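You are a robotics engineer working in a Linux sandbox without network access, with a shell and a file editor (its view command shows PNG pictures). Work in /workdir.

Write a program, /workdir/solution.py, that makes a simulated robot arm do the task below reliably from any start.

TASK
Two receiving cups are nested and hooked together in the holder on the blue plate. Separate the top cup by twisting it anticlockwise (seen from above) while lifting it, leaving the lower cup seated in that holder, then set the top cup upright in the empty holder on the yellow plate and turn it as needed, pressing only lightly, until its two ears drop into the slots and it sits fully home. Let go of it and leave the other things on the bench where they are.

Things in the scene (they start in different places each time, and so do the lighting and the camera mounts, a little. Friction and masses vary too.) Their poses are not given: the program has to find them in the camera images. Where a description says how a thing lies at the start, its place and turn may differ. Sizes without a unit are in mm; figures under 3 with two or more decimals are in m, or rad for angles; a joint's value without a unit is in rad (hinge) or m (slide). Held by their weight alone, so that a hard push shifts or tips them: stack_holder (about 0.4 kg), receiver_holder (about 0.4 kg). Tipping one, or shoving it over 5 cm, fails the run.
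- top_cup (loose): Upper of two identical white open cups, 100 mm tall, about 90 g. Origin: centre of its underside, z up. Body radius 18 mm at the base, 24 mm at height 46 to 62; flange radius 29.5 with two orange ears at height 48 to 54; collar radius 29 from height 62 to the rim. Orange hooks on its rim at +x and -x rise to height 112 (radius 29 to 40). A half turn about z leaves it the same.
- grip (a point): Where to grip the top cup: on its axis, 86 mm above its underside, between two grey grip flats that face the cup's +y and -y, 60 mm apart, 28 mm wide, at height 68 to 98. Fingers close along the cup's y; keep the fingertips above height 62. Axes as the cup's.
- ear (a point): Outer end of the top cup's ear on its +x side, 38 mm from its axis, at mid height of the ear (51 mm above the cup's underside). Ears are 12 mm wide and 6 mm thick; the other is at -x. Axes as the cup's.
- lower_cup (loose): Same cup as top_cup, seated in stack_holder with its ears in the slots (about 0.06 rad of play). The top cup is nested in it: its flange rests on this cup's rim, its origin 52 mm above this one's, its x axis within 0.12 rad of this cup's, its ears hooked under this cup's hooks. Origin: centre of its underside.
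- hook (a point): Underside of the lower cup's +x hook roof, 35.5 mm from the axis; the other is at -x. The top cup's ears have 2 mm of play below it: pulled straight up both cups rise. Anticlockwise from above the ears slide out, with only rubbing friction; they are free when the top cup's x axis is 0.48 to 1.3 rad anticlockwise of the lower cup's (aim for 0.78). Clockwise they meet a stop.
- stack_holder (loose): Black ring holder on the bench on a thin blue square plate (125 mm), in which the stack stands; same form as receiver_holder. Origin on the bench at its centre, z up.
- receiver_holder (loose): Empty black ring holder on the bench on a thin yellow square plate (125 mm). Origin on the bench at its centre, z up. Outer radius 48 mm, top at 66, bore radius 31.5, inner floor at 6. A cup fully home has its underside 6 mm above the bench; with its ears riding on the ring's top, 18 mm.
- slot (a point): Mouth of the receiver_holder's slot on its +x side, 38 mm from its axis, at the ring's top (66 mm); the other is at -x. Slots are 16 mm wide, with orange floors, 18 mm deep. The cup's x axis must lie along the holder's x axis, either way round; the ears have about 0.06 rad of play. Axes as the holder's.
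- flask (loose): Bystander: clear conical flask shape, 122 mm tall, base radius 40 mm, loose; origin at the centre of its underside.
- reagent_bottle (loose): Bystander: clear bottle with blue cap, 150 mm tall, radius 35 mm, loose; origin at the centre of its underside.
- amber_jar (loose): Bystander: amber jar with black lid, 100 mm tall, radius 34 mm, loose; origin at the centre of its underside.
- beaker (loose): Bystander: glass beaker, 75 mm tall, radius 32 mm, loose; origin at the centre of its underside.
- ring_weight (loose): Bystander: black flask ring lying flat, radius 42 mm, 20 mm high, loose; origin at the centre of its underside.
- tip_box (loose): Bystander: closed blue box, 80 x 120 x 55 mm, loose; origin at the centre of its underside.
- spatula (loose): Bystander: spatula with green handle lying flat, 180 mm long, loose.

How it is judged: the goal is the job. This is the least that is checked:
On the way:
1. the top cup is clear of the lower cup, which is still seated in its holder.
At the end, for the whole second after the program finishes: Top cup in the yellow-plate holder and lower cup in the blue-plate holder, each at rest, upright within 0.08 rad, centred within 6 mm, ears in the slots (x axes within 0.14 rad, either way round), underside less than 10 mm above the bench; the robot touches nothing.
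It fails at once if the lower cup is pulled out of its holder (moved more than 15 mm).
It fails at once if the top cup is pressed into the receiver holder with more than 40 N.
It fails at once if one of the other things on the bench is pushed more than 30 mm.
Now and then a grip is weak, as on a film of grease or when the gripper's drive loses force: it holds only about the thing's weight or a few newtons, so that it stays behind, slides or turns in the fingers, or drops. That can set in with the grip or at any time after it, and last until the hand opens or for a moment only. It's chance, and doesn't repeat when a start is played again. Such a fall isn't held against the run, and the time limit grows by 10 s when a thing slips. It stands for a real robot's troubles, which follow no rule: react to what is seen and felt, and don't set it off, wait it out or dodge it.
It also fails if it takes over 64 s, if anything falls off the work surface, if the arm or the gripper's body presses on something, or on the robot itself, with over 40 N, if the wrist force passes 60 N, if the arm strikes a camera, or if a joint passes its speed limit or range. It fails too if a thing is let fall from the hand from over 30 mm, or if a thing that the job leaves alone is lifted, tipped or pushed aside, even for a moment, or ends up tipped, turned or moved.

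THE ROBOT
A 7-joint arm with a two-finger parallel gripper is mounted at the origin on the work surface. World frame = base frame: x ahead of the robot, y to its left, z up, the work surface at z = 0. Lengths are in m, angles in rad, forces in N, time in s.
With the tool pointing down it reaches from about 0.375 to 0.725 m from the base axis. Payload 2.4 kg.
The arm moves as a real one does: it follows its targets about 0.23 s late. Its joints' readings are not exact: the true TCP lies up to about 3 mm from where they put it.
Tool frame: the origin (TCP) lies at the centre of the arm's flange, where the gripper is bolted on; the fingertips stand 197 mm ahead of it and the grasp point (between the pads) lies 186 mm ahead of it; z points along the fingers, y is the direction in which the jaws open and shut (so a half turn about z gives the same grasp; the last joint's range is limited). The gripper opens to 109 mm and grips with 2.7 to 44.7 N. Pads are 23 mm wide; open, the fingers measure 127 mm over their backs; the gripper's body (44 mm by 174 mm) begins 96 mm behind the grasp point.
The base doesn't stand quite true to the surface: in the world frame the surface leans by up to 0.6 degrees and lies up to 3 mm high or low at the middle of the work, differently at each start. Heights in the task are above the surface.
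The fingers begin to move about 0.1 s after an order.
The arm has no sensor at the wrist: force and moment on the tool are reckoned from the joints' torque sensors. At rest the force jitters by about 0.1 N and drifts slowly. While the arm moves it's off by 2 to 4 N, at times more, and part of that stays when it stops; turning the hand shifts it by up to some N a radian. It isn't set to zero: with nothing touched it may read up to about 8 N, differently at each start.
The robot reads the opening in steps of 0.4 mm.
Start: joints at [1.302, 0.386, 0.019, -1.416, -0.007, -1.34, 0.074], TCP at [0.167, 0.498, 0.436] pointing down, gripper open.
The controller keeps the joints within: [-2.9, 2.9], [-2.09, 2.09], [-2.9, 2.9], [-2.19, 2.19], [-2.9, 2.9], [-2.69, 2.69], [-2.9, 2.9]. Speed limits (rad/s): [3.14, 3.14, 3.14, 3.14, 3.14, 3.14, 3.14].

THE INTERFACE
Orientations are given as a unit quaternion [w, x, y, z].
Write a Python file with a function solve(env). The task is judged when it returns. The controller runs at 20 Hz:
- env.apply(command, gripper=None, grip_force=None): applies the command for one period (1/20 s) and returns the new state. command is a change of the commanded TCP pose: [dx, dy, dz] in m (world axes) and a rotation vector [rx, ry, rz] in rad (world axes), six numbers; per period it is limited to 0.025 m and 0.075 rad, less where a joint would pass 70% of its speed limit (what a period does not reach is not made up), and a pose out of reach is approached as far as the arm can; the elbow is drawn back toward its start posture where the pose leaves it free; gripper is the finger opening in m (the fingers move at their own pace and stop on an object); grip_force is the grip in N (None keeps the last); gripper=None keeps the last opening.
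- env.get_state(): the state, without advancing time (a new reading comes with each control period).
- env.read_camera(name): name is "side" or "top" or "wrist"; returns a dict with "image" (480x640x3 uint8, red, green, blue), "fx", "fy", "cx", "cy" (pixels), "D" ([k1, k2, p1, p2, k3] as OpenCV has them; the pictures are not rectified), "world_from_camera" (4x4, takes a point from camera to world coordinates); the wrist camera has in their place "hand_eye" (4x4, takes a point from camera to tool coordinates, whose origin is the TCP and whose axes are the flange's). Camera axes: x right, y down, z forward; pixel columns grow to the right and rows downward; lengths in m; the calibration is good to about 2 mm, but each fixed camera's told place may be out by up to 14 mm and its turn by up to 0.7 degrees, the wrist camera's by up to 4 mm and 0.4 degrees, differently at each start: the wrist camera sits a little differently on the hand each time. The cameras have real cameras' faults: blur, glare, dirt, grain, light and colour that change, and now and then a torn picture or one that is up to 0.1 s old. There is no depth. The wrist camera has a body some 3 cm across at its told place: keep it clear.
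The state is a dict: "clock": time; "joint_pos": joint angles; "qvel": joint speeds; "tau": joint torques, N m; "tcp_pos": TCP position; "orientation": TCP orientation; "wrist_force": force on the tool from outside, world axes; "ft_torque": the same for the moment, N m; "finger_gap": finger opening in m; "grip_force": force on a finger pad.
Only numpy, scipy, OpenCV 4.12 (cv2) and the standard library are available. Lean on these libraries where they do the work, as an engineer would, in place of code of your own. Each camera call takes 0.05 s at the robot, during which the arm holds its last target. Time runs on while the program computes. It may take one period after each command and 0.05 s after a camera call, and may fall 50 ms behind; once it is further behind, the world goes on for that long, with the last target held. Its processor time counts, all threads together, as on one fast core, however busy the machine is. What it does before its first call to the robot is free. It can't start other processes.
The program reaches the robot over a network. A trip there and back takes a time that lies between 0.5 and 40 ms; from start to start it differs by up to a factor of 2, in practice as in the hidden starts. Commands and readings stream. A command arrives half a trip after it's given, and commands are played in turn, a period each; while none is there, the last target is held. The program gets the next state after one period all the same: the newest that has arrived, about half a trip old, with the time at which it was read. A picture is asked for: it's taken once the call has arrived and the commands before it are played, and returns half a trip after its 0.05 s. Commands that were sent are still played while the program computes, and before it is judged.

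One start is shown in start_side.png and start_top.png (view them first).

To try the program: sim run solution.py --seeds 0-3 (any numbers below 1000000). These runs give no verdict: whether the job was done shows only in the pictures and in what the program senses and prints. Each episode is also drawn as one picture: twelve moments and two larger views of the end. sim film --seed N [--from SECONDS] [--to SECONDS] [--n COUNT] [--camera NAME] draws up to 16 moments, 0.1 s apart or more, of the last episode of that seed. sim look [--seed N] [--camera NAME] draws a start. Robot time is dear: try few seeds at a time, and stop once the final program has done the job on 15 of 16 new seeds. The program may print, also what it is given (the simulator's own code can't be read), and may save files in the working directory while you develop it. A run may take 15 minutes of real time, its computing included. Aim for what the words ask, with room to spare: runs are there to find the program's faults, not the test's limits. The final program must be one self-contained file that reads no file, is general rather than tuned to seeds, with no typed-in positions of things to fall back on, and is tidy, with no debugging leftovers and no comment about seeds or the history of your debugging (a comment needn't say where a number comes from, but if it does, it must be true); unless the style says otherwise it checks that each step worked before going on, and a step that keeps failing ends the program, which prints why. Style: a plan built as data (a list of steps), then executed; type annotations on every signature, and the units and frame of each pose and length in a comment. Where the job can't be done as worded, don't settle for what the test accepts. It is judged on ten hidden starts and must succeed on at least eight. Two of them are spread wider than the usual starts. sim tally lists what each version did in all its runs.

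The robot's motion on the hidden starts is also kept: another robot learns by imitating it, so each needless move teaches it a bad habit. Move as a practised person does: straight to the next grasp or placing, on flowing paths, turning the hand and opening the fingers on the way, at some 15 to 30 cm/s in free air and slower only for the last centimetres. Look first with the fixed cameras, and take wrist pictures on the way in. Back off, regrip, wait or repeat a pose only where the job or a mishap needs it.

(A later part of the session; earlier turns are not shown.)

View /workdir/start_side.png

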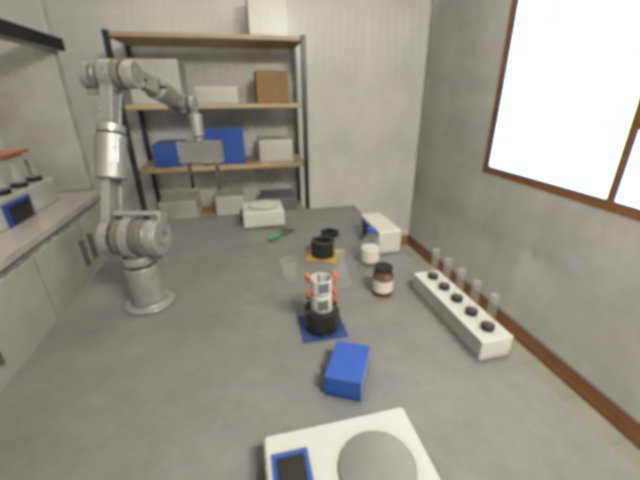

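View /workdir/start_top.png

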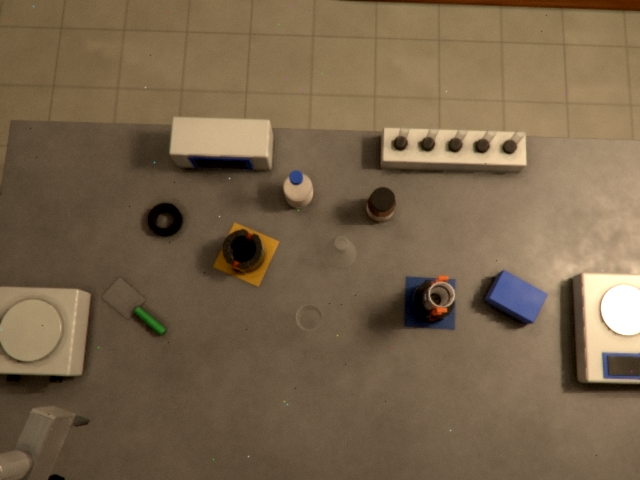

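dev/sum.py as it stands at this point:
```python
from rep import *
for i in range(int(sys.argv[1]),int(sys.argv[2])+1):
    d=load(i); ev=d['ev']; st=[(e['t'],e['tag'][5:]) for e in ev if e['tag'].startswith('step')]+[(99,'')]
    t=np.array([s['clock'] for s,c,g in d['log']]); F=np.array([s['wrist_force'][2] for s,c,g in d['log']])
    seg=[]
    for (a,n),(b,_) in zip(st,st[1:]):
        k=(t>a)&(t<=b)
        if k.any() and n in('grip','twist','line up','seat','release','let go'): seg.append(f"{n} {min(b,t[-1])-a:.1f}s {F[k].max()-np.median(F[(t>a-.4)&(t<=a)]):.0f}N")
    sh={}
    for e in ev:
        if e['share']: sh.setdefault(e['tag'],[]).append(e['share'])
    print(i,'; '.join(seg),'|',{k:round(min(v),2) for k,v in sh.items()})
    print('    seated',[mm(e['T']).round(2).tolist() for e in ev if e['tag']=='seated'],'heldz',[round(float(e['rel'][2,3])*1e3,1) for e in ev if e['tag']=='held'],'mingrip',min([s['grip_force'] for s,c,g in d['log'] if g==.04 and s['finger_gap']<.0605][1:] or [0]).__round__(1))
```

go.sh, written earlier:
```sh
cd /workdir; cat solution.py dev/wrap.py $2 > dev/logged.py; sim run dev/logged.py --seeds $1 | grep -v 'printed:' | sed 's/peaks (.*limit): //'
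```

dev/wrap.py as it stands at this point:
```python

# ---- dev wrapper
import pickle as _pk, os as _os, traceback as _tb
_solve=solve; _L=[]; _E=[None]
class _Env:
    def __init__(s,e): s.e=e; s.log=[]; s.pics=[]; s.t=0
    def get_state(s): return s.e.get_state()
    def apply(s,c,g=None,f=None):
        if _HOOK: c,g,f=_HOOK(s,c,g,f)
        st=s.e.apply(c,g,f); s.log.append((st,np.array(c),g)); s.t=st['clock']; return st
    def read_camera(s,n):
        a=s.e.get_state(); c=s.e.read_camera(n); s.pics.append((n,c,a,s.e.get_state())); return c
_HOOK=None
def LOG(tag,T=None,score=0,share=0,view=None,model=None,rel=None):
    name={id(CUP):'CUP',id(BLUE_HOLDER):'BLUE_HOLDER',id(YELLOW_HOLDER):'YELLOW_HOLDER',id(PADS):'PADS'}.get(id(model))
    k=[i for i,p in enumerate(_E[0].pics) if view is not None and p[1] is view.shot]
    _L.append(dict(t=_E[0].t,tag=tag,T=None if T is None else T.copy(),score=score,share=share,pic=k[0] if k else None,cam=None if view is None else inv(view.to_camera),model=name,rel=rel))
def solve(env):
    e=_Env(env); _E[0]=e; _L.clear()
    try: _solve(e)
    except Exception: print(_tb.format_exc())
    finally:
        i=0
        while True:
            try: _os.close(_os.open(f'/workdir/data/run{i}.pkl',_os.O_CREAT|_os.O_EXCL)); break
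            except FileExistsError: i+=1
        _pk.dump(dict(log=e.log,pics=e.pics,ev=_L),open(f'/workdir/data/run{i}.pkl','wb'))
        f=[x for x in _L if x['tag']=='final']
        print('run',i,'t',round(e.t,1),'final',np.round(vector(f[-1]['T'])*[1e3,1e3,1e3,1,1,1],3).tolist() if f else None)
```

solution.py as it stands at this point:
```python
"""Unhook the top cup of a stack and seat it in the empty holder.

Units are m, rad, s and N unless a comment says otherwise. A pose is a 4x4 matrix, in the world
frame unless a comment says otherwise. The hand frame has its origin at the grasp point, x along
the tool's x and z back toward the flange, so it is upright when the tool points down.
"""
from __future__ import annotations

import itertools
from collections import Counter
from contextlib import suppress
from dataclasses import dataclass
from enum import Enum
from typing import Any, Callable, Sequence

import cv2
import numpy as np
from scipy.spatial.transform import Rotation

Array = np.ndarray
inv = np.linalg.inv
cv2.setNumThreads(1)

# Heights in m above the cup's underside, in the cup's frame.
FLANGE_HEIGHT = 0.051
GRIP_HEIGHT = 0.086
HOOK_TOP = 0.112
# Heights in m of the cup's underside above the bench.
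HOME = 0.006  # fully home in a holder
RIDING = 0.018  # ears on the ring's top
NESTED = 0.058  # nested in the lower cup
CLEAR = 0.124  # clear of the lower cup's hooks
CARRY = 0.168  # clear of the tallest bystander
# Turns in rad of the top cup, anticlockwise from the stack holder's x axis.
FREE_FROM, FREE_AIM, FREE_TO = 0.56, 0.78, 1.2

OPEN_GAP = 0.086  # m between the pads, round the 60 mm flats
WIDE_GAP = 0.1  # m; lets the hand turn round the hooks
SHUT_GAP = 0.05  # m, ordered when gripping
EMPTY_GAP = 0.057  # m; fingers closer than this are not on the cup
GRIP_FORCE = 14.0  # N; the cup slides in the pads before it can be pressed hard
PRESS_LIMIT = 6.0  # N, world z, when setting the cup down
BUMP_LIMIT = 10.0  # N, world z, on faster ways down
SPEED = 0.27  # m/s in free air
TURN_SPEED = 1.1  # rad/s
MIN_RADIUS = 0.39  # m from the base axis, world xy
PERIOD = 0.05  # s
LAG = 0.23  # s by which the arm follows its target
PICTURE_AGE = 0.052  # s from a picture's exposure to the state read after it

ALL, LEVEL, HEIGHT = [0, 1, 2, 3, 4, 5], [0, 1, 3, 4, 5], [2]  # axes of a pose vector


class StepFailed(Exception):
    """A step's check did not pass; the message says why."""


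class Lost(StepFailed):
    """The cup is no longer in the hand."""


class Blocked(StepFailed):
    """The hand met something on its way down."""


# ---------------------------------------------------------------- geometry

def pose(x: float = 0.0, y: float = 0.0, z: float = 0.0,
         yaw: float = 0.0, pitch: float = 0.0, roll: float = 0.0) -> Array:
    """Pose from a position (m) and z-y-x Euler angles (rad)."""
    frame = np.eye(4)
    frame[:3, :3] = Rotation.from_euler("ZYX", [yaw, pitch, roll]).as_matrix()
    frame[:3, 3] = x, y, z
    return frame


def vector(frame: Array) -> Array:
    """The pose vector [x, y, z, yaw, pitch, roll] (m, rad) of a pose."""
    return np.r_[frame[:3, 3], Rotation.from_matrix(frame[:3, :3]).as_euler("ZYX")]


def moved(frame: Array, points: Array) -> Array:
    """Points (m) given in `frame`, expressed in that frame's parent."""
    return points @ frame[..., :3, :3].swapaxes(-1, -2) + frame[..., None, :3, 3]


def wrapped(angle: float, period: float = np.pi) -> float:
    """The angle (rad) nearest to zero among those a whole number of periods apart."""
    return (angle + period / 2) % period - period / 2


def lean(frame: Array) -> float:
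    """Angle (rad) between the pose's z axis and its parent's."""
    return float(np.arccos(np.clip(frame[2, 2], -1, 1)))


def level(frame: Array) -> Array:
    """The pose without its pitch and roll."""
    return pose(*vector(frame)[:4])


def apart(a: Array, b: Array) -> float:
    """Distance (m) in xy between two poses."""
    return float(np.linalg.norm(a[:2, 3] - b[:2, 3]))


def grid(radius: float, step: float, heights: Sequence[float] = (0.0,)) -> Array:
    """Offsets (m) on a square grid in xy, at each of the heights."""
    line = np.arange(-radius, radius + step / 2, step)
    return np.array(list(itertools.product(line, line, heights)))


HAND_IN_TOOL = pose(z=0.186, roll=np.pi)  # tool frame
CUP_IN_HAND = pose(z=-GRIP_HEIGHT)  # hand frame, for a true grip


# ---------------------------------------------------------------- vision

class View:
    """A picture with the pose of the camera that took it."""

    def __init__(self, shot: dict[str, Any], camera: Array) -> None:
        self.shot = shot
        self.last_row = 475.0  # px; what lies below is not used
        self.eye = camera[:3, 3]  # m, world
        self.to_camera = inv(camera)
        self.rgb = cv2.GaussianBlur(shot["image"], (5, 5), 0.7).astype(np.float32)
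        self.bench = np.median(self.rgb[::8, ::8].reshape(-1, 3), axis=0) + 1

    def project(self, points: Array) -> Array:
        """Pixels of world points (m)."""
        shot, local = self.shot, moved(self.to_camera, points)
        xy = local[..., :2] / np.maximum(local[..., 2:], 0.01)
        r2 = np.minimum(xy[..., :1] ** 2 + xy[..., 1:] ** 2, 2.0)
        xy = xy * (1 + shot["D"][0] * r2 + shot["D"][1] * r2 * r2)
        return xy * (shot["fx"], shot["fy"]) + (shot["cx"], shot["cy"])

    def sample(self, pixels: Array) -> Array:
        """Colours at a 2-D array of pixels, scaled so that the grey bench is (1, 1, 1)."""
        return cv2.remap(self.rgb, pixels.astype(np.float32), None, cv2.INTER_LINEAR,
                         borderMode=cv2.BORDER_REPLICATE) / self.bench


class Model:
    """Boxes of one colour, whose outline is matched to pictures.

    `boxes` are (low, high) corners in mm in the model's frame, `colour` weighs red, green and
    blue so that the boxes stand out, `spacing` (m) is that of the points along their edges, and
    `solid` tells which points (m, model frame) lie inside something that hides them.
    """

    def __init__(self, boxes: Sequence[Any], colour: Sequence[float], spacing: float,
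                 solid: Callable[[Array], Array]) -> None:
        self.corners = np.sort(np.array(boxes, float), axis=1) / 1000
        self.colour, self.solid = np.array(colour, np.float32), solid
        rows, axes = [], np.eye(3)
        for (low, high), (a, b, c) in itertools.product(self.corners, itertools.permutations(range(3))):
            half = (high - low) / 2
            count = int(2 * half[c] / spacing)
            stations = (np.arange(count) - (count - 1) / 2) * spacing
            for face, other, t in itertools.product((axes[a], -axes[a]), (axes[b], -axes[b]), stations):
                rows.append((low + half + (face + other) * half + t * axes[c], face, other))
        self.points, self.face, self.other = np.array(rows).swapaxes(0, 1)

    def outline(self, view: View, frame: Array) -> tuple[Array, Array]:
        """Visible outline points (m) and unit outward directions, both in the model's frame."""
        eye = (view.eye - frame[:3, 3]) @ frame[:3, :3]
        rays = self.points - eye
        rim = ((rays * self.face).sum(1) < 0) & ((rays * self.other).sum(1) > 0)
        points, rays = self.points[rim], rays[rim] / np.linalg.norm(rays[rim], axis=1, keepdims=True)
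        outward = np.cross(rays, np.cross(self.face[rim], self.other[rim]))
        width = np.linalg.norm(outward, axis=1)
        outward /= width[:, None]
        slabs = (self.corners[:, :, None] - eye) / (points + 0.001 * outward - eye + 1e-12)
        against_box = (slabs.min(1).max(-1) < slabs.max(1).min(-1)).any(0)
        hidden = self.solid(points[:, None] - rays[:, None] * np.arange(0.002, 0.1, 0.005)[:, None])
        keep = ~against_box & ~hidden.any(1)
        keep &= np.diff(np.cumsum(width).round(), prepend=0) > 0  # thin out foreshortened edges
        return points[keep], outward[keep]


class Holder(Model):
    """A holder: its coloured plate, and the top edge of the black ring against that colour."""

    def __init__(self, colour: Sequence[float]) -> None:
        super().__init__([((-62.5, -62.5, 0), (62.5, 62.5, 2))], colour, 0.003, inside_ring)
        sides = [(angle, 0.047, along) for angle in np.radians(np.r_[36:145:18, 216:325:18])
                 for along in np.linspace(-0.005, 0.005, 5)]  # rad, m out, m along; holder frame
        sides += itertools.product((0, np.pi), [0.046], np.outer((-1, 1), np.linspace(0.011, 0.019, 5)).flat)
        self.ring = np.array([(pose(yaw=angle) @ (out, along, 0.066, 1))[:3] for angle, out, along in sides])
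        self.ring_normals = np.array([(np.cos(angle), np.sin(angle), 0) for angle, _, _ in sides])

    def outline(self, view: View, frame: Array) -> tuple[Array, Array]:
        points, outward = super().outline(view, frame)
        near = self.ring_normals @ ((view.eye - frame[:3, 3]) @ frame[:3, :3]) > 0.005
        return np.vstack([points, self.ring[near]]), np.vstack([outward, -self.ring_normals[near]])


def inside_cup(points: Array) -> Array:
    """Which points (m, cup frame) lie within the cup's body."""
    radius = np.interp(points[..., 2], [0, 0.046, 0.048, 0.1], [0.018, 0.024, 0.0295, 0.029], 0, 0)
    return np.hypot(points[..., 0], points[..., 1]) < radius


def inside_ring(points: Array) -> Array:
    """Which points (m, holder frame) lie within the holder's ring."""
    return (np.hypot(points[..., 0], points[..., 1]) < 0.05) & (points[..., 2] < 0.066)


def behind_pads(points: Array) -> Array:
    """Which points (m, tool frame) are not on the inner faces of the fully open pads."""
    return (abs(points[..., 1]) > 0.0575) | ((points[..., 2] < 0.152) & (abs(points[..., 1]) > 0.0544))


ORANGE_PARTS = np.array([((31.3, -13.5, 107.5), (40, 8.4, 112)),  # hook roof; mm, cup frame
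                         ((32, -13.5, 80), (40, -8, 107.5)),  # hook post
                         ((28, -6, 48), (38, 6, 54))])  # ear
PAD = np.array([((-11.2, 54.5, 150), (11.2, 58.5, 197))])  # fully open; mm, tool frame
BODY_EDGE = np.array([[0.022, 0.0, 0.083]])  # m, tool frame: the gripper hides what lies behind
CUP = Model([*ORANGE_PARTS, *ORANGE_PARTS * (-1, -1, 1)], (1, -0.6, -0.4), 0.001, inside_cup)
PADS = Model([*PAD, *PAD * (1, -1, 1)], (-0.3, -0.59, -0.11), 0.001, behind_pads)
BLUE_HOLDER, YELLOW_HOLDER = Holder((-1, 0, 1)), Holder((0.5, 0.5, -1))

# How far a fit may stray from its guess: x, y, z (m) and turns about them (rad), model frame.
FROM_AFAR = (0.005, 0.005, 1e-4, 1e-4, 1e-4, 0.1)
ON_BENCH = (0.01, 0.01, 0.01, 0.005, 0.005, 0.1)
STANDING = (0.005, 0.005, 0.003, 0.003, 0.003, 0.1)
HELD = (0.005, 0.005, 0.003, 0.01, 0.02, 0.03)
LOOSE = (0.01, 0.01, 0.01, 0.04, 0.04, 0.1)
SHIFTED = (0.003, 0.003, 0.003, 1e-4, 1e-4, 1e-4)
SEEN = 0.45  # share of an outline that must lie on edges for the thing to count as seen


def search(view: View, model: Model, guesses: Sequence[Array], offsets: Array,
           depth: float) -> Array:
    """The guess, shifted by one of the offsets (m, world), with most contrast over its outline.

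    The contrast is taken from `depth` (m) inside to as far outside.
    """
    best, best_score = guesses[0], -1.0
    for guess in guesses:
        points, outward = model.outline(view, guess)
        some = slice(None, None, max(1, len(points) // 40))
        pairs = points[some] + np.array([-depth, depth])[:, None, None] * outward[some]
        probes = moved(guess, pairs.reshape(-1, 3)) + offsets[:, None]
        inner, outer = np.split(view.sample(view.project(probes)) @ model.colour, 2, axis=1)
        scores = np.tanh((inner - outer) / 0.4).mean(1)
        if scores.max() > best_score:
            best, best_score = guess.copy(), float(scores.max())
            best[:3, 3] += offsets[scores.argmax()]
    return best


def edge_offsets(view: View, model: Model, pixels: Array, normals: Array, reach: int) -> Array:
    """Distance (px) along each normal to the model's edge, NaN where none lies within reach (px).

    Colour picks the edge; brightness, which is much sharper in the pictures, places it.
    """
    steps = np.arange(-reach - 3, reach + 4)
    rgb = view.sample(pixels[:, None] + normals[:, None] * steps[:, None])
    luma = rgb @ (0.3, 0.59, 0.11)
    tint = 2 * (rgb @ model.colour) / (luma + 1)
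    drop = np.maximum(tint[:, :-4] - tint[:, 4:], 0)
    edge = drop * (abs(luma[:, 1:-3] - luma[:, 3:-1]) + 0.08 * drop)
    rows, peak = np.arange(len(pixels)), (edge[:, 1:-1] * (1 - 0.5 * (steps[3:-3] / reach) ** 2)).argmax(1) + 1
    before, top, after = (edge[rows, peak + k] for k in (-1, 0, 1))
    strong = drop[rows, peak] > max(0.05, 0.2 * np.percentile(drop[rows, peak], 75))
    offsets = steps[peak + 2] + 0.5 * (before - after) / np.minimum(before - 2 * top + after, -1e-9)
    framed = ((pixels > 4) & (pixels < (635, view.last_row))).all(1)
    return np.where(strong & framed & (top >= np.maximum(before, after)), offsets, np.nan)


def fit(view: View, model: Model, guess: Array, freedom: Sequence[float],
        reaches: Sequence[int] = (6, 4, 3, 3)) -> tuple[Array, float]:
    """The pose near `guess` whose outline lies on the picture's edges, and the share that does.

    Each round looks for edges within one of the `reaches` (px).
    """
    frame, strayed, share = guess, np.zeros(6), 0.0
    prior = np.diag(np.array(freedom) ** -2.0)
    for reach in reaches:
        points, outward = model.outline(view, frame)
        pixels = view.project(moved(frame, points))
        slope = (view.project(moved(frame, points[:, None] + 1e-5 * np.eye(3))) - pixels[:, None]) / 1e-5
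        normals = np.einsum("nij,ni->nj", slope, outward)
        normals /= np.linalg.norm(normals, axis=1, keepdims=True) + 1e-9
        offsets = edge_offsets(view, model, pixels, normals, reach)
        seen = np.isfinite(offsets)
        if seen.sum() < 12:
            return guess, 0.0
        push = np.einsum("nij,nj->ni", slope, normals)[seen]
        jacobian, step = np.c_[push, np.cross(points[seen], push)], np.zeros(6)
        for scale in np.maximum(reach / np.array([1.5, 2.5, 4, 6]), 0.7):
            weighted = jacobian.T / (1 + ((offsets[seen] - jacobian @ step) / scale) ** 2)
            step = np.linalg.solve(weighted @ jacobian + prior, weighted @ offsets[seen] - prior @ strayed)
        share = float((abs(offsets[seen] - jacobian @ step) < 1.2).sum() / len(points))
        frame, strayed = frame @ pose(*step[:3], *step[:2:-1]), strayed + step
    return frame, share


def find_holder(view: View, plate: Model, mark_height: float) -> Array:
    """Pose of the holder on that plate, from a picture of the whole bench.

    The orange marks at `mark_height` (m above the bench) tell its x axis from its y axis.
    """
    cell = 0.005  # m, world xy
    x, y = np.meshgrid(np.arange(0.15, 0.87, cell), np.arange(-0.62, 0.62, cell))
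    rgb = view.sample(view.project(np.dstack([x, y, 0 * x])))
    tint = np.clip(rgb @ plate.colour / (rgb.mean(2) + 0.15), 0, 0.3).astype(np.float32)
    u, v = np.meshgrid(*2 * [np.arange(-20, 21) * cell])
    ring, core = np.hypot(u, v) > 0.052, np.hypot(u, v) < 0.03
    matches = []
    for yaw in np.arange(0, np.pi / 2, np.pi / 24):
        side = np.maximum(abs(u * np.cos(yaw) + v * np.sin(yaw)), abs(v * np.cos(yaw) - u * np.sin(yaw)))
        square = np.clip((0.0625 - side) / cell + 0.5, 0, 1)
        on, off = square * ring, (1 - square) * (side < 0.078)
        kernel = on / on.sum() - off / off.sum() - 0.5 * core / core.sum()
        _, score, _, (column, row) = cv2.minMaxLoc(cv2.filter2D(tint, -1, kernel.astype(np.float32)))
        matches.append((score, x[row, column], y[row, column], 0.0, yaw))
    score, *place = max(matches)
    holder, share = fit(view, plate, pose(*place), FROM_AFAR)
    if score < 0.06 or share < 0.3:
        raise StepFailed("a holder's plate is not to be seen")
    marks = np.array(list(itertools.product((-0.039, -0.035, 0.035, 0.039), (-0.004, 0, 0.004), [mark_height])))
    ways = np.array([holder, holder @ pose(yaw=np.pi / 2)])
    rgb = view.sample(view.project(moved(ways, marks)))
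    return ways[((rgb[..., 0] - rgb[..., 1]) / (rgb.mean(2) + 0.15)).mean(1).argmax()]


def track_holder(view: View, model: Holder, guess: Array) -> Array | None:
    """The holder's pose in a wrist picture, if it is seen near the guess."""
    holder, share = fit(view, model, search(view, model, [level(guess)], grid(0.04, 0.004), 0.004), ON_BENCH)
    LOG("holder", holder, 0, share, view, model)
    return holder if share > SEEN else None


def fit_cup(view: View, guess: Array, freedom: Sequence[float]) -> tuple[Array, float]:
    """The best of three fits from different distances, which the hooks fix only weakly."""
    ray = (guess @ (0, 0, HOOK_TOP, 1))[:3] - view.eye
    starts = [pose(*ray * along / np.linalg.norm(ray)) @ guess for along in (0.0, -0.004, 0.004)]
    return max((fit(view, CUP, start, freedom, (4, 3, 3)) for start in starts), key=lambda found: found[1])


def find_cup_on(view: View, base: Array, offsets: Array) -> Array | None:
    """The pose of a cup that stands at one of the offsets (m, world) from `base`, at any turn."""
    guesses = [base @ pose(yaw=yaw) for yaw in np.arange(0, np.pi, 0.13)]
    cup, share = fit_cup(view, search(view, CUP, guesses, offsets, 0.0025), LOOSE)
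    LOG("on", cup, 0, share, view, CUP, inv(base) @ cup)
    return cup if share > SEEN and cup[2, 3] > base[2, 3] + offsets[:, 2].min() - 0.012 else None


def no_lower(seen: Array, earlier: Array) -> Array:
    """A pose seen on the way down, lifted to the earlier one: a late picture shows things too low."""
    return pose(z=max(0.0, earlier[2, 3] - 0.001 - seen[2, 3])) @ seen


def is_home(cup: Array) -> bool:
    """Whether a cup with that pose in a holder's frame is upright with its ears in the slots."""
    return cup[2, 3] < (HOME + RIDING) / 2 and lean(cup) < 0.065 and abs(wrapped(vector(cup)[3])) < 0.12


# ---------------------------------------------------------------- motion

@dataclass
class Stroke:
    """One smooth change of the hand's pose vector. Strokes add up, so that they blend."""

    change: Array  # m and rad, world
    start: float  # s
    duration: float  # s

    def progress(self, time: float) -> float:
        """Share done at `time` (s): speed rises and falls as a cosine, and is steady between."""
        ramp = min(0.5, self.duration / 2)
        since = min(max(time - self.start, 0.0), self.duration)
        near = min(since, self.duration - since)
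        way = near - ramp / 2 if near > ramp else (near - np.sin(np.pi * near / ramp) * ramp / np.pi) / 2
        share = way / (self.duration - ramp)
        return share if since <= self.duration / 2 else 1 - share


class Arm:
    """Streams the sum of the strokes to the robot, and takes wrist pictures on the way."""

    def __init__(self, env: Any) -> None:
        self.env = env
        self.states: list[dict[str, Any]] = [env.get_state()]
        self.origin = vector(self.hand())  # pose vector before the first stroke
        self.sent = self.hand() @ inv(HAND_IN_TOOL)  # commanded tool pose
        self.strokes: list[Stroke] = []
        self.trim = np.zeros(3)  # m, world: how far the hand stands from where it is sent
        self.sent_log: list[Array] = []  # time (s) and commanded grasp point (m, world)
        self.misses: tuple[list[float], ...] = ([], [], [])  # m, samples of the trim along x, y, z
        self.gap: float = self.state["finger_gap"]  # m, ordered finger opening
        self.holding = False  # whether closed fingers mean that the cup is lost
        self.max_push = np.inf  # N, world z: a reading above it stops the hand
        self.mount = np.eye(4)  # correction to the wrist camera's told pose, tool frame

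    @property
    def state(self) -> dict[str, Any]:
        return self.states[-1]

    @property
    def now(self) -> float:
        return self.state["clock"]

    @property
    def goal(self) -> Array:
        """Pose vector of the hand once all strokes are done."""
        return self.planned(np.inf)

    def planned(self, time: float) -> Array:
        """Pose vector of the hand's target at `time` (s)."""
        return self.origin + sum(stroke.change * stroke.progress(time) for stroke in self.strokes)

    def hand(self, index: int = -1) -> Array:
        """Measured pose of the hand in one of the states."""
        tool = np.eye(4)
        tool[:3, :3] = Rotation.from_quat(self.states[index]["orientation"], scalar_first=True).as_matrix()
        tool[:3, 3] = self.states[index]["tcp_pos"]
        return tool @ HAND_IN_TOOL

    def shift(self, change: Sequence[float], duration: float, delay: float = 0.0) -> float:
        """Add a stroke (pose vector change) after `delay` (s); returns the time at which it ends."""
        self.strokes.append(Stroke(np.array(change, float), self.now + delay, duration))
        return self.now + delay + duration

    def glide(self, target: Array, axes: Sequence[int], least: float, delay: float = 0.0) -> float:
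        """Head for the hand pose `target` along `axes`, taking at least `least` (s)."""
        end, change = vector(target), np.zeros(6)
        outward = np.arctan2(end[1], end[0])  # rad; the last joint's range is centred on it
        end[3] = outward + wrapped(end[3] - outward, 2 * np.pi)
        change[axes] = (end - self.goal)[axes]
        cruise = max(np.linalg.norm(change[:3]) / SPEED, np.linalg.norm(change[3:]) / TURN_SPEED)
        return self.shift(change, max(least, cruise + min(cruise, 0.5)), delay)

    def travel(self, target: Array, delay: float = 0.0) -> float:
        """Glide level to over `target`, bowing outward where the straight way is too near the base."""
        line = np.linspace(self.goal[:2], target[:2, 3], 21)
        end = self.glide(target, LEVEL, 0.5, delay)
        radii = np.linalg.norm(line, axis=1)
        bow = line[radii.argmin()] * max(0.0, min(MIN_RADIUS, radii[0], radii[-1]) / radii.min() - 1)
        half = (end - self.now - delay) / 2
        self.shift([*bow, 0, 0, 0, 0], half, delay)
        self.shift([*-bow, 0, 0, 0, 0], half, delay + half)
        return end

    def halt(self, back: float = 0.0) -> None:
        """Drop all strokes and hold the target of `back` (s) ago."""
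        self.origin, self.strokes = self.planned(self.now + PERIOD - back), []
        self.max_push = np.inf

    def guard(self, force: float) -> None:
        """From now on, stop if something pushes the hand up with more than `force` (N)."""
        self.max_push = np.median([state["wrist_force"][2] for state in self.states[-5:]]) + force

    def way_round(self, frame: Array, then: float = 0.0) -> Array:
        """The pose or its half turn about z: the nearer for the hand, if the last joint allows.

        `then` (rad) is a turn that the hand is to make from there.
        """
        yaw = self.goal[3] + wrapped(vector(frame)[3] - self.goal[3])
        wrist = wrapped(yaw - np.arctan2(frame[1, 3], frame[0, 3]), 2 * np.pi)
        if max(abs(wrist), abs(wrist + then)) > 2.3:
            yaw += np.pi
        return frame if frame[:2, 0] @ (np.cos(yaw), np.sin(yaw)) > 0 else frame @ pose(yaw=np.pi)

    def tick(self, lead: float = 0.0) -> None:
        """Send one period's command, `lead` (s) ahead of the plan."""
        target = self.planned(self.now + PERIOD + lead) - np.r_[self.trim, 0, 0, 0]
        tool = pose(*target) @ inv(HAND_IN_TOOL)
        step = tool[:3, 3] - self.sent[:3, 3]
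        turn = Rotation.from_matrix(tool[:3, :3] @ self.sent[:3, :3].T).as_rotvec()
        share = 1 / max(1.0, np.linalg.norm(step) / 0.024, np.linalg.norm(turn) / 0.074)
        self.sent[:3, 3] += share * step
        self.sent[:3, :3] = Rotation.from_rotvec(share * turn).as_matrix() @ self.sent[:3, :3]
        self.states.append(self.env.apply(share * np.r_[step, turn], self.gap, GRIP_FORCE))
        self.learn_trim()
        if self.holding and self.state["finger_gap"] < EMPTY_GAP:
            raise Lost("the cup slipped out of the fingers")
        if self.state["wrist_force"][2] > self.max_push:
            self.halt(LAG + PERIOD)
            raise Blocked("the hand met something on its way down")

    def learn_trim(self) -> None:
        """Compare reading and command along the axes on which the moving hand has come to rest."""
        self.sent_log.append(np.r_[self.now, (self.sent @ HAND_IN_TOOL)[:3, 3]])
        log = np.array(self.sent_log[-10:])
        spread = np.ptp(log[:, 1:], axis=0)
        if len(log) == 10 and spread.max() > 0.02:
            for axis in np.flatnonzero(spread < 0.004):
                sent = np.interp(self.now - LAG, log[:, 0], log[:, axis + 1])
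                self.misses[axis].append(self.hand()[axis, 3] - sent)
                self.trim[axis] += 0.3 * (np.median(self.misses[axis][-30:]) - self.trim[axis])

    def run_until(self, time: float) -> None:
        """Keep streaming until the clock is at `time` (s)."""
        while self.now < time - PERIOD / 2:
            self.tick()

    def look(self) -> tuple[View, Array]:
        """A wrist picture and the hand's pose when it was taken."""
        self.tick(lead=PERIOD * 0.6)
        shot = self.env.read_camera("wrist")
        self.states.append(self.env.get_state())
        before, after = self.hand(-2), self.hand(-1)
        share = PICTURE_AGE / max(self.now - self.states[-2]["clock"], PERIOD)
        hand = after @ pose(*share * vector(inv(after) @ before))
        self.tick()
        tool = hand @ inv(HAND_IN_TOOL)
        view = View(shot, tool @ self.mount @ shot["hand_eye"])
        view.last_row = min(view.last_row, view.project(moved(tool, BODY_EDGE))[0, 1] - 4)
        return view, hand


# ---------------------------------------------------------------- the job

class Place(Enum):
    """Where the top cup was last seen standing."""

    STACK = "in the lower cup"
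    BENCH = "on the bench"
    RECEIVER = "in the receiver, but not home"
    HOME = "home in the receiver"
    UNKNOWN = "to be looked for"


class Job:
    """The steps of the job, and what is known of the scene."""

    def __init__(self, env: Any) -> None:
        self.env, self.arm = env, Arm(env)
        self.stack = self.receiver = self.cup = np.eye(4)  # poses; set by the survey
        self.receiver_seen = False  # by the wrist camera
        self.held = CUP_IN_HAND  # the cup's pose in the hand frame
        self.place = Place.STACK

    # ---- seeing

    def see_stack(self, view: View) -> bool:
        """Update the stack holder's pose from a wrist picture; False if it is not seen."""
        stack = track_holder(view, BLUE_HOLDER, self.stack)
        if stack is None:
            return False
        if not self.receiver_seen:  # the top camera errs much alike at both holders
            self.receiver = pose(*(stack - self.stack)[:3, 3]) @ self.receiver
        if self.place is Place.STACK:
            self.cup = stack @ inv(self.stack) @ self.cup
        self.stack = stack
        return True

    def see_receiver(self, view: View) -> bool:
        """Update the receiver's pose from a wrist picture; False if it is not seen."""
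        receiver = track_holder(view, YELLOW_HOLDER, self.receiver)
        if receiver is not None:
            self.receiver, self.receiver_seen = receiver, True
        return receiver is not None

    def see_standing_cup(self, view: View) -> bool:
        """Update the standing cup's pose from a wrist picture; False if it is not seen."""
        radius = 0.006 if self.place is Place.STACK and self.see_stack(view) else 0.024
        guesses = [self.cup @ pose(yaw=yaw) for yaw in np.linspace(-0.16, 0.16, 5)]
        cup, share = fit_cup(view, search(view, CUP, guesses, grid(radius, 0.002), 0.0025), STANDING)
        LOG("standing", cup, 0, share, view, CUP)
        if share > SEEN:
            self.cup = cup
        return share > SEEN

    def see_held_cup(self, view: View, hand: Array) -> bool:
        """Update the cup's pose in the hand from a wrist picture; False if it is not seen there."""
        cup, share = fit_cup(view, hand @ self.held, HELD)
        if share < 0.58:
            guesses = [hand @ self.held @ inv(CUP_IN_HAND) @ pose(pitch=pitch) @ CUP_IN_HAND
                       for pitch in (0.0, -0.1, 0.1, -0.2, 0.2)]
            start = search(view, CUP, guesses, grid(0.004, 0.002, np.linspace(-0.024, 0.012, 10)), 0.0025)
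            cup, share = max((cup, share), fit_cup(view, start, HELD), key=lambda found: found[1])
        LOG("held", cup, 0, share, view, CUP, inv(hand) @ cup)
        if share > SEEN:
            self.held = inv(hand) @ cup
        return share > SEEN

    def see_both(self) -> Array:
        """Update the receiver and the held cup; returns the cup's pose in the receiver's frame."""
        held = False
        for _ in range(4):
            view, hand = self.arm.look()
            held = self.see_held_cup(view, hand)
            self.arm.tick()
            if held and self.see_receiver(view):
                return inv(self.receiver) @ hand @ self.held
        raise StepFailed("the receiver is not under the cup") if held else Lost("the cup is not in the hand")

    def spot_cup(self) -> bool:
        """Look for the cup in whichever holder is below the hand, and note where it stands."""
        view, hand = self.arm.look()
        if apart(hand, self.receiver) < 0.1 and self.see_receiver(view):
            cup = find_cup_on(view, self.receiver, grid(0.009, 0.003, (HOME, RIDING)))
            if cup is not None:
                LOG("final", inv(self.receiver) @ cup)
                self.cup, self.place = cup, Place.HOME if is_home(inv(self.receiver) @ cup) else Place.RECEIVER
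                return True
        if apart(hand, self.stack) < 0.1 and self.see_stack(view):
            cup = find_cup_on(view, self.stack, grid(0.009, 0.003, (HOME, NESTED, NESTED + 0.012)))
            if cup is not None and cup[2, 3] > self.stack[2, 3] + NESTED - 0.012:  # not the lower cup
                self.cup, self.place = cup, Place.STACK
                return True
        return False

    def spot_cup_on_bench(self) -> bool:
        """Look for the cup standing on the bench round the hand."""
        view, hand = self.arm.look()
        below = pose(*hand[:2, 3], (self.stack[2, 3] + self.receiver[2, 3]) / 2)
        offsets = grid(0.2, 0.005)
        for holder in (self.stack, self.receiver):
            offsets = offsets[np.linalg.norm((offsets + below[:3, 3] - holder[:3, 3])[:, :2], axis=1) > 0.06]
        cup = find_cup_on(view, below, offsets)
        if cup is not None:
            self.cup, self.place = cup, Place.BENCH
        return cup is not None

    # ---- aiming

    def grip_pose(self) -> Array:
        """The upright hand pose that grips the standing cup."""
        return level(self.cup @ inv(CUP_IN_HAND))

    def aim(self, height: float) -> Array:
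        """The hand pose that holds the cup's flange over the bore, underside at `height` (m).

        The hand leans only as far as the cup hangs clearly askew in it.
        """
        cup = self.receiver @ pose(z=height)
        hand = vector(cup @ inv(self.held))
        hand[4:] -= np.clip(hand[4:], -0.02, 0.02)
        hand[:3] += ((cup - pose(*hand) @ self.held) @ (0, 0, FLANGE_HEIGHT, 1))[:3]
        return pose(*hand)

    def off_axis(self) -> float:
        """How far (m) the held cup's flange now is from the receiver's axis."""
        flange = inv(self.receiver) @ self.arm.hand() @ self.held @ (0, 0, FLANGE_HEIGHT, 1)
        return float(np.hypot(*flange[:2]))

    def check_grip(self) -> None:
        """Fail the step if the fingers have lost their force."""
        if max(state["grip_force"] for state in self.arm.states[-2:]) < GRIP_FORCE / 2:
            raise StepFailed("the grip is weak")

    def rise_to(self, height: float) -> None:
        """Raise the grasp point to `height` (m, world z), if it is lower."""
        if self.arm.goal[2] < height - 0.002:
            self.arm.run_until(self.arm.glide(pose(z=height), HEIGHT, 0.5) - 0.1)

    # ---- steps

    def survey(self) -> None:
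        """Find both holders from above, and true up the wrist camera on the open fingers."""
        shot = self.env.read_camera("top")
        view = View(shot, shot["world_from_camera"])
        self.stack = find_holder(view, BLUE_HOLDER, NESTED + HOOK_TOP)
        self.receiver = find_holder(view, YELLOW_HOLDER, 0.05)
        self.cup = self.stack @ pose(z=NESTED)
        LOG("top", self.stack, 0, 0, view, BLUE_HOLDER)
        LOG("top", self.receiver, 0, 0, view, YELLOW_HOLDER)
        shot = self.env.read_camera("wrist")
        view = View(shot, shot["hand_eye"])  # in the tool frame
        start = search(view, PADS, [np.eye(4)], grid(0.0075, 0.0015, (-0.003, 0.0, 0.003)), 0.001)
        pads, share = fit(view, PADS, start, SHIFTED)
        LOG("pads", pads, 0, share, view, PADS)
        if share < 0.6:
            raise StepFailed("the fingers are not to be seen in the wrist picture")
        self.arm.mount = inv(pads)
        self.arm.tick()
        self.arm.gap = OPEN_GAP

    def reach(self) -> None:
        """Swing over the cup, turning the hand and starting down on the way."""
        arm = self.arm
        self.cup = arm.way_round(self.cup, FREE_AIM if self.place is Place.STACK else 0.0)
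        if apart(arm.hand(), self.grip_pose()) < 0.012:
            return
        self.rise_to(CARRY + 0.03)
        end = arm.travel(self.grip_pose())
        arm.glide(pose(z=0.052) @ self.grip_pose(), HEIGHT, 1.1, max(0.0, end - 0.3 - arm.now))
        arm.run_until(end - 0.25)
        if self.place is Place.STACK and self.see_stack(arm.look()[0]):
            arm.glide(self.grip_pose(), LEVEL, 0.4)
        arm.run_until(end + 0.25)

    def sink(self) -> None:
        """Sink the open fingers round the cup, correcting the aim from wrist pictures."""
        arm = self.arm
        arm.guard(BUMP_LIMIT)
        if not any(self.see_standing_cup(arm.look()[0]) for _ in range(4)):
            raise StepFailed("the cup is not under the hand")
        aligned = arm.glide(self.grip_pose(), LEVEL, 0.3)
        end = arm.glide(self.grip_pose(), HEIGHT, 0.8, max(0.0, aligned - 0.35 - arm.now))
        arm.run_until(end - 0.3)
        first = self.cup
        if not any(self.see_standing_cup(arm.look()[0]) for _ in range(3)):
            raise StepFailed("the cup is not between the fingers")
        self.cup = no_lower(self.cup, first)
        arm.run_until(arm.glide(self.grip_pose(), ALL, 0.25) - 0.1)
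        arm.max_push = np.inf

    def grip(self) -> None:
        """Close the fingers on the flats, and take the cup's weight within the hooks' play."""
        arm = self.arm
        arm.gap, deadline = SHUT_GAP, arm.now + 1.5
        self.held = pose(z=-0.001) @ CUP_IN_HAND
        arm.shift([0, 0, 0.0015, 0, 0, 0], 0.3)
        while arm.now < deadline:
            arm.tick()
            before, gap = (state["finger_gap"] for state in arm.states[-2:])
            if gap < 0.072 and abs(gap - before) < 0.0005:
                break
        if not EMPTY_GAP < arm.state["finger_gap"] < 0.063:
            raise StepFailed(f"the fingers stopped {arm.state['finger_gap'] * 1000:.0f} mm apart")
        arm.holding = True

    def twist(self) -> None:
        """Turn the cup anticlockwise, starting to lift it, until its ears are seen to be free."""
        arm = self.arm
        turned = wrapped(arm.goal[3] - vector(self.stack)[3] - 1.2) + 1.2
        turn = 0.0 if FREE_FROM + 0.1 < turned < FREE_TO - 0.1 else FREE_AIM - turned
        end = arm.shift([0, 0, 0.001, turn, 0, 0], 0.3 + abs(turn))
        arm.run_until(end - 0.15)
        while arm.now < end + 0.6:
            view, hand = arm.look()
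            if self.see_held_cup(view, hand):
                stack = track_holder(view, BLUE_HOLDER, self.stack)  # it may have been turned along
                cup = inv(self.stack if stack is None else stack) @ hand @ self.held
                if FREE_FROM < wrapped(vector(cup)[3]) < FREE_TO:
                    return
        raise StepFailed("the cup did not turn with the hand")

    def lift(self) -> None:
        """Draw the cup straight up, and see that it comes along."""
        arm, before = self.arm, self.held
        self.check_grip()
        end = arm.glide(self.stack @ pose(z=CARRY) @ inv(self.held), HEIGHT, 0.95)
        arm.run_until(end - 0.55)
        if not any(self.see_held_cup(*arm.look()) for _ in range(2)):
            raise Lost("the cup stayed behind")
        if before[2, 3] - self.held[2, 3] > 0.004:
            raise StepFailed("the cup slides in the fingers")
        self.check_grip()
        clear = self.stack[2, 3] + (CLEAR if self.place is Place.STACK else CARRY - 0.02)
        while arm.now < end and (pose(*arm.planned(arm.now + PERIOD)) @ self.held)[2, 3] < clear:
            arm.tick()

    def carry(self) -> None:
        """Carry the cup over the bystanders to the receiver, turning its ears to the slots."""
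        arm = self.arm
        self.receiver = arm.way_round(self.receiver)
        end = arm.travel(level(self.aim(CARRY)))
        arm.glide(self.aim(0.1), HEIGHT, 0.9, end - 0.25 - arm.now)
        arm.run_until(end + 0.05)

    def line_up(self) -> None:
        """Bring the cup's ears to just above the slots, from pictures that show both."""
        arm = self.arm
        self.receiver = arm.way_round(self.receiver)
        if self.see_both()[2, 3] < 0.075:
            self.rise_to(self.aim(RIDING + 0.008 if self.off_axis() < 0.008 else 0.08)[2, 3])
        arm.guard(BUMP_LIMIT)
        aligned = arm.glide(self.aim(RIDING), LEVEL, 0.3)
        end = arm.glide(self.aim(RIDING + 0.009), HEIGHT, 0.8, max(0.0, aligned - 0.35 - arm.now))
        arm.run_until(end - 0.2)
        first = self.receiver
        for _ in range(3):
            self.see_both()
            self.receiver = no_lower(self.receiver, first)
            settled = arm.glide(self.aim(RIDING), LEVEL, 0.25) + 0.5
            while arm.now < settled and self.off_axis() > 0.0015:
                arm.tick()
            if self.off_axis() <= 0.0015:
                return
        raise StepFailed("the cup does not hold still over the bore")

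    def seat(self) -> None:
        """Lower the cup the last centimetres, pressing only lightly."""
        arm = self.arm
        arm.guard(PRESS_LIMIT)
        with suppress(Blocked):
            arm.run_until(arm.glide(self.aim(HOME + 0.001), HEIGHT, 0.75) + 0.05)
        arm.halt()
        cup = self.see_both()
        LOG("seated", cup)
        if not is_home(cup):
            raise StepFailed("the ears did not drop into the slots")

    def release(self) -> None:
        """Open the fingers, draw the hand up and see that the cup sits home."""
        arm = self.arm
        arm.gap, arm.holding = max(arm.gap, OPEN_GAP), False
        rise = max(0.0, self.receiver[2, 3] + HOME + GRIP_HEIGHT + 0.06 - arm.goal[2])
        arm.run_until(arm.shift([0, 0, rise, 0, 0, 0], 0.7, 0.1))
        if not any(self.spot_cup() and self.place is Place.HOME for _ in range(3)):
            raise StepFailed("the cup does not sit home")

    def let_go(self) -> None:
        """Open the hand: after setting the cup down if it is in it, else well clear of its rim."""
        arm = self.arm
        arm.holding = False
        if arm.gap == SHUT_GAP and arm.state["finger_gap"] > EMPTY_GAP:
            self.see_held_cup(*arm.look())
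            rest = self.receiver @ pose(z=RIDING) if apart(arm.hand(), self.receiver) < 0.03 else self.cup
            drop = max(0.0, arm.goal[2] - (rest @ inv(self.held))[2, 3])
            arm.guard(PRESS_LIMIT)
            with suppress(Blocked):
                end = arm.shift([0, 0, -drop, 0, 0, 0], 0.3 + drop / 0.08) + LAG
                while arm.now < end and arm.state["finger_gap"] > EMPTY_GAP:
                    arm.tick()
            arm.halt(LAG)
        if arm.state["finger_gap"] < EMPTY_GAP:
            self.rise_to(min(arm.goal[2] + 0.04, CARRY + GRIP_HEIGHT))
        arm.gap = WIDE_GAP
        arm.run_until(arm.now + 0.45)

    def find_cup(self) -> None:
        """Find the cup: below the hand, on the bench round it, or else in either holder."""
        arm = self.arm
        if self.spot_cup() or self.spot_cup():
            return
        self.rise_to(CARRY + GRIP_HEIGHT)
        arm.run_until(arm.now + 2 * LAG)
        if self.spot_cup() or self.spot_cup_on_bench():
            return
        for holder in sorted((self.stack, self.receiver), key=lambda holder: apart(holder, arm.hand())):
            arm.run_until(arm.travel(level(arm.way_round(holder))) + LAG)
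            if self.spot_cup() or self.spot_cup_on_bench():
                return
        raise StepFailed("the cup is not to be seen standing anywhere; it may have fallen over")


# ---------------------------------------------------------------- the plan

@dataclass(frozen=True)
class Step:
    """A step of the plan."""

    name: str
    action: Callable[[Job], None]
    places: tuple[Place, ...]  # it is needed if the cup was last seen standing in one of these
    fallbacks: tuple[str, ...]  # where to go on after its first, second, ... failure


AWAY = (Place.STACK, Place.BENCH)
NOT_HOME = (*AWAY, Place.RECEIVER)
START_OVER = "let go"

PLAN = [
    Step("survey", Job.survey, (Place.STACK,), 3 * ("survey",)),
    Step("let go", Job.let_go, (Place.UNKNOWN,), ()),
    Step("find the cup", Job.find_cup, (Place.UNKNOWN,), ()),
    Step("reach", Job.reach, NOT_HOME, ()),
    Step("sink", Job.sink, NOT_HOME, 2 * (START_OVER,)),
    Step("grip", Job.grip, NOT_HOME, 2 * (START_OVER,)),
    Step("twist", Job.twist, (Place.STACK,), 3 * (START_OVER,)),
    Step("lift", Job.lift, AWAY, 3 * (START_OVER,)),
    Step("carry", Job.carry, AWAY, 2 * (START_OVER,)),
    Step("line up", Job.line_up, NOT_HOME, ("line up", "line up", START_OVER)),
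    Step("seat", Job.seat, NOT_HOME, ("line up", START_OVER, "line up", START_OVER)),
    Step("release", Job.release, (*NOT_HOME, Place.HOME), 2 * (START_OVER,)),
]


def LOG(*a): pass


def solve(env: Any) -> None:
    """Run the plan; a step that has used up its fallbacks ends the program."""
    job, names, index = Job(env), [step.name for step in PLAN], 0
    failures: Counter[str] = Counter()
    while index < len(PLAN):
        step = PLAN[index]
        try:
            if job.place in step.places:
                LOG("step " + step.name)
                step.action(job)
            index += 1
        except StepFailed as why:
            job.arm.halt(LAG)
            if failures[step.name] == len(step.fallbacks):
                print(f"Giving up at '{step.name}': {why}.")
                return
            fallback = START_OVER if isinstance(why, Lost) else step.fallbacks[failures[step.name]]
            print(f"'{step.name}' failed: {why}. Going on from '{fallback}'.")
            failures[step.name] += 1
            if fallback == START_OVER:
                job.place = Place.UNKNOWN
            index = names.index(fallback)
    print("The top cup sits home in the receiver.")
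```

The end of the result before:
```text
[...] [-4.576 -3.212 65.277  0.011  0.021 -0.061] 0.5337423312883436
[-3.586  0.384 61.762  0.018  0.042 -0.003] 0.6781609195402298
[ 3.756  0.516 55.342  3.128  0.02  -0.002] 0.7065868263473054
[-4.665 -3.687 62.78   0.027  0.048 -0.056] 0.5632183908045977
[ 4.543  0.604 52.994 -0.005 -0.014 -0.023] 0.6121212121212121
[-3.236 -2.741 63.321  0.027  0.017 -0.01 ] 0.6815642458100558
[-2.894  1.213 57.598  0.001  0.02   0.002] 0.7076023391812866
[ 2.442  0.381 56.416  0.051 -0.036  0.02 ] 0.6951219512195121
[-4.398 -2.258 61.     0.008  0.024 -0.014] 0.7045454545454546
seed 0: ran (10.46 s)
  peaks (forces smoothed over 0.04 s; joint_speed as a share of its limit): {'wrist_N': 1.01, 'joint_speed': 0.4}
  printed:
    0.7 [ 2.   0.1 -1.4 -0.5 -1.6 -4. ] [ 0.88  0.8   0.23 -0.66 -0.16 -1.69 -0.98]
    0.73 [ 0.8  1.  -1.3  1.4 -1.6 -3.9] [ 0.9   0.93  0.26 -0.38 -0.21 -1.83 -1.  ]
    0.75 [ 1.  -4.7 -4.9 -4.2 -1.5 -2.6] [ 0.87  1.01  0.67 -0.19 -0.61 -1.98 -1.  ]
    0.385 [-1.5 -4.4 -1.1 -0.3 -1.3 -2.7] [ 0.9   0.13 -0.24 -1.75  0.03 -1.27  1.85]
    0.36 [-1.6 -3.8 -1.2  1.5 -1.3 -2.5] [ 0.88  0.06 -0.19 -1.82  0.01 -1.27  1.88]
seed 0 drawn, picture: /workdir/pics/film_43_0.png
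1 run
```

```bash
cd /workdir; python3 - <<'E'
import re
s=open('solution.py').read()
def rep(a,b):
    global s
    assert s.count(a)==1,(s.count(a),a); s=s.replace(a,b)
rep('''                stack = track_holder(view, BLUE_HOLDER, self.stack)  # it may have been turned along
                cup = inv(self.stack if stack is None else stack) @ hand @ self.held
                if FREE_FROM < wrapped(vector(cup)[3]) < FREE_TO:
''','''                self.see_stack(view)  # the holder may have been turned along
                if FREE_FROM < wrapped(vector(inv(self.stack) @ hand @ self.held)[3]) < FREE_TO:
''')
rep("        first = self.cup\n","        cup, stack = self.cup, self.stack\n")
rep("        self.cup = no_lower(self.cup, first)\n","        self.cup, self.stack = no_lower(self.cup, cup), no_lower(self.stack, stack)\n")
rep("def LOG(*a): pass\n\n\n","")
s=re.sub(r"\n *LOG\(.*","",s)
open('solution.py','w').write(s)
w=open('dev/wrap.py').read()
w=w.replace("def solve(env):",'''def _patch(name,after):
    f=globals()[name]
    def g(*a,**k):
        r=f(*a,**k); after(r,*a); return r
    globals()[name]=g
_patch('fit',lambda r,v,m,*a: m is not CUP and LOG('pads' if m is PADS else 'top' if a[1] is FROM_AFAR else 'holder',r[0],0,r[1],v,m))
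_patch('fit_cup',lambda r,v,g,fr: LOG({HELD:'held',STANDING:'standing',LOOSE:'on'}[fr],r[0],0,r[1],v,CUP,inv(inv(v.to_camera)@inv(_J[0].arm.mount@v.shot['hand_eye'])@HAND_IN_TOOL)@r[0]))
_patch('is_home',lambda r,c: LOG('seated' if _J[0].arm.holding else 'final',c))
_J=[None]
def _logged(st):
    def act(j): _J[0]=j; LOG('step '+st.name); getattr(Job,st.action.__name__)(j)
    return Step(st.name,act,st.places,st.fallbacks)
PLAN=[_logged(st) for st in PLAN]
def solve(env):''')
open('dev/wrap.py','w').write(w)
E
sed -i 's/g==.04/g==.05/' dev/sum.py
mk(){ cat dev/inj_base.py > dev/inj.py; echo "_HOOK=_mk($2)" >> dev/inj.py; echo "### $2"; bash dev/go.sh $1 dev/inj.py | grep -v -E 'drawn|^[0-9] run'; }
mk 22 "'line up',0.55,.12"; mk 24 "'lift',0.5,.2"; mk 25 "'lift',0.0,.4,.0625,False"
cat > dev/inj.py <<'E'
_c=Job.carry
def _carry(j):
    Job.carry=_c; a=j.arm
    p=pose(.39*np.cos(.1),.39*np.sin(.1),0,a.goal[3]-.3)
    a.run_until(a.travel(p)); a.run_until(a.glide(pose(z=j.stack[2,3]+.004)@inv(j.held),HEIGHT,1.5)+.4); a.holding=False; a.gap=.09; a.run_until(a.now+.4)
    a.run_until(a.glide(pose(.45,-.03,.254,a.goal[3]+.5),HEIGHT,.5)); a.run_until(a.glide(pose(.41,-.03,.254,a.goal[3]+.5),LEVEL,.5)+.2)
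    raise Lost('injected')
Job.carry=_carry
E
echo "### bench"; bash dev/go.sh 4 dev/inj.py
cat > dev/inj.py <<'E'
_s=Job.seat
def _seat(j):
    Job.seat=_s; j.arm.run_until(j.arm.shift([0,0,0,.25,0,0],.5)); _s(j)
Job.seat=_seat
E
echo "### misaligned"; bash dev/go.sh 26 dev/inj.py; python3 dev/sum.py 29 33
```

```text
### 'line up',0.55,.12
seed 22: ran (13.04 s, 0.19 s of it while the program computed)
  {'wrist_N': 1.91, 'joint_speed': 0.35}
    'line up' failed: the cup slipped out of the fingers. Going on from 'let go'.
    The top cup sits home in the receiver.
    run 29 t 11.7 final [-5.957, 0.364, 2.293, -3.122, -0.027, 0.006]
### 'lift',0.5,.2
seed 24: ran (25.02 s, 0.13 s of it while the program computed)
  {'wrist_N': 20.35, 'joint_speed': 0.44}
    'carry' failed: the cup slipped out of the fingers. Going on from 'let go'.
    'sink' failed: the cup is not between the fingers. Going on from 'let go'.
    'seat' failed: the ears did not drop into the slots. Going on from 'line up'.
    'seat' failed: the ears did not drop into the slots. Going on from 'let go'.
    The top cup sits home in the receiver.
    run 30 t 23.7 final [-10.922, -2.056, 0.631, 3.135, 0.001, 0.042]
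### 'lift',0.0,.4,.0625,False
seed 25: ran (15.97 s, 0.1 s of it while the program computed)
  {'wrist_N': 9.82, 'joint_speed': 0.34}
    'lift' failed: the cup slides in the fingers. Going on from 'let go'.
    The top cup sits home in the receiver.
    run 31 t 14.7 final [0.649, 0.118, 4.482, -0.009, -0.013, 0.007]
### bench
seed 4: ran (23.14 s, 1.28 s of it while the program computed)
  {'wrist_N': 2.14, 'joint_speed': 0.53}
    'carry' failed: injected. Going on from 'let go'.
    The top cup sits home in the receiver.
    run 32 t 21.8 final [-0.054, 0.281, 4.291, 3.136, 0.02, -0.006]
seed 4 drawn, picture: /workdir/pics/film_47_4.png
1 run
### misaligned
seed 26: ran (15.23 s, 0.33 s of it while the program computed)
  {'wrist_N': 24.74, 'joint_speed': 0.34}
    'seat' failed: the ears did not drop into the slots. Going on from 'line up'.
    The top cup sits home in the receiver.
    run 33 t 13.9 final [2.164, 0.794, 5.859, 3.14, 0.028, -0.015]
seed 26 drawn, picture: /workdir/pics/film_48_26.png
1 run
29 grip 0.4s 3N; twist 1.1s 2N; line up 1.0s 3N; let go 0.8s 0N; release 1.0s 1N | {'top': 0.79, 'pads': 0.95, 'holder': 0.69, 'standing': 0.65, 'held': 0.78, 'on': 0.78}
    seated [] heldz [-84.1, -85.1, -84.2] mingrip 0.0
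30 grip 0.4s 3N; twist 1.1s -1N; let go 0.8s 2N; let go 0.4s 1N; grip 0.5s 1N; twist 0.3s -1N; line up 1.0s 2N; seat 1.0s 2N; line up 1.4s -0N; seat 0.9s 23N; let go 1.2s 9N; release 1.0s 0N | {'top': 0.86, 'pads': 0.89, 'holder': 0.59, 'standing': 0.23, 'held': 0.43, 'on': 0.4}
    seated [[0.95, 0.05, 14.45, 0.01, -0.02, -0.0], [-1.21, -0.85, 13.47, -0.0, 0.01, -0.0]] heldz [-84.9, -88.8, -85.0, -85.2, -89.2, -89.3, -87.4, -87.4, -87.4, -88.3, -87.9, -93.6, -94.3, -94.6, -95.4] mingrip 0.0
31 grip 0.4s 0N; twist 1.1s -1N; let go 1.0s 2N; grip 0.5s 1N; twist 0.3s 1N; line up 1.0s 2N; seat 1.0s 9N; release 1.0s 12N | {'top': 0.8, 'pads': 0.9, 'holder': 0.68, 'standing': 0.53, 'held': 0.28, 'on': 0.78}
    seated [[-0.07, -0.08, 5.64, -0.01, 0.0, 0.0]] heldz [-85.8, -89.0, -97.1, -102.0, -128.5, -87.8, -88.8, -88.0, -87.7, -90.2] mingrip 0.0
32 grip 0.4s 2N; twist 1.0s 0N; let go 0.4s 0N; grip 0.5s 1N; line up 1.3s 3N; seat 1.0s 1N; release 1.0s 1N | {'top': 0.76, 'pads': 0.88, 'holder': 0.64, 'standing': 0.57, 'held': 0.54, 'on': 0.78}
    seated [[-0.61, 0.05, 8.04, -0.01, -0.0, 0.0]] heldz [-83.8, -83.5, -85.6, -83.2, -83.0, -82.7, -83.0] mingrip 13.9
33 grip 0.4s 4N; twist 1.1s 4N; line up 1.0s 3N; seat 1.3s 26N; line up 1.5s 6N; seat 1.0s 4N; release 1.0s 0N | {'top': 0.87, 'pads': 0.92, 'holder': 0.68, 'standing': 0.68, 'held': 0.61, 'on': 0.67}
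    seated [[-0.76, 0.22, 17.89, 0.25, 0.01, 0.0], [-0.34, -0.17, 10.21, 0.0, 0.01, 0.01]] heldz [-84.6, -85.1, -83.2, -83.8, -83.7, -83.2, -84.1, -83.6] mingrip 13.9
```

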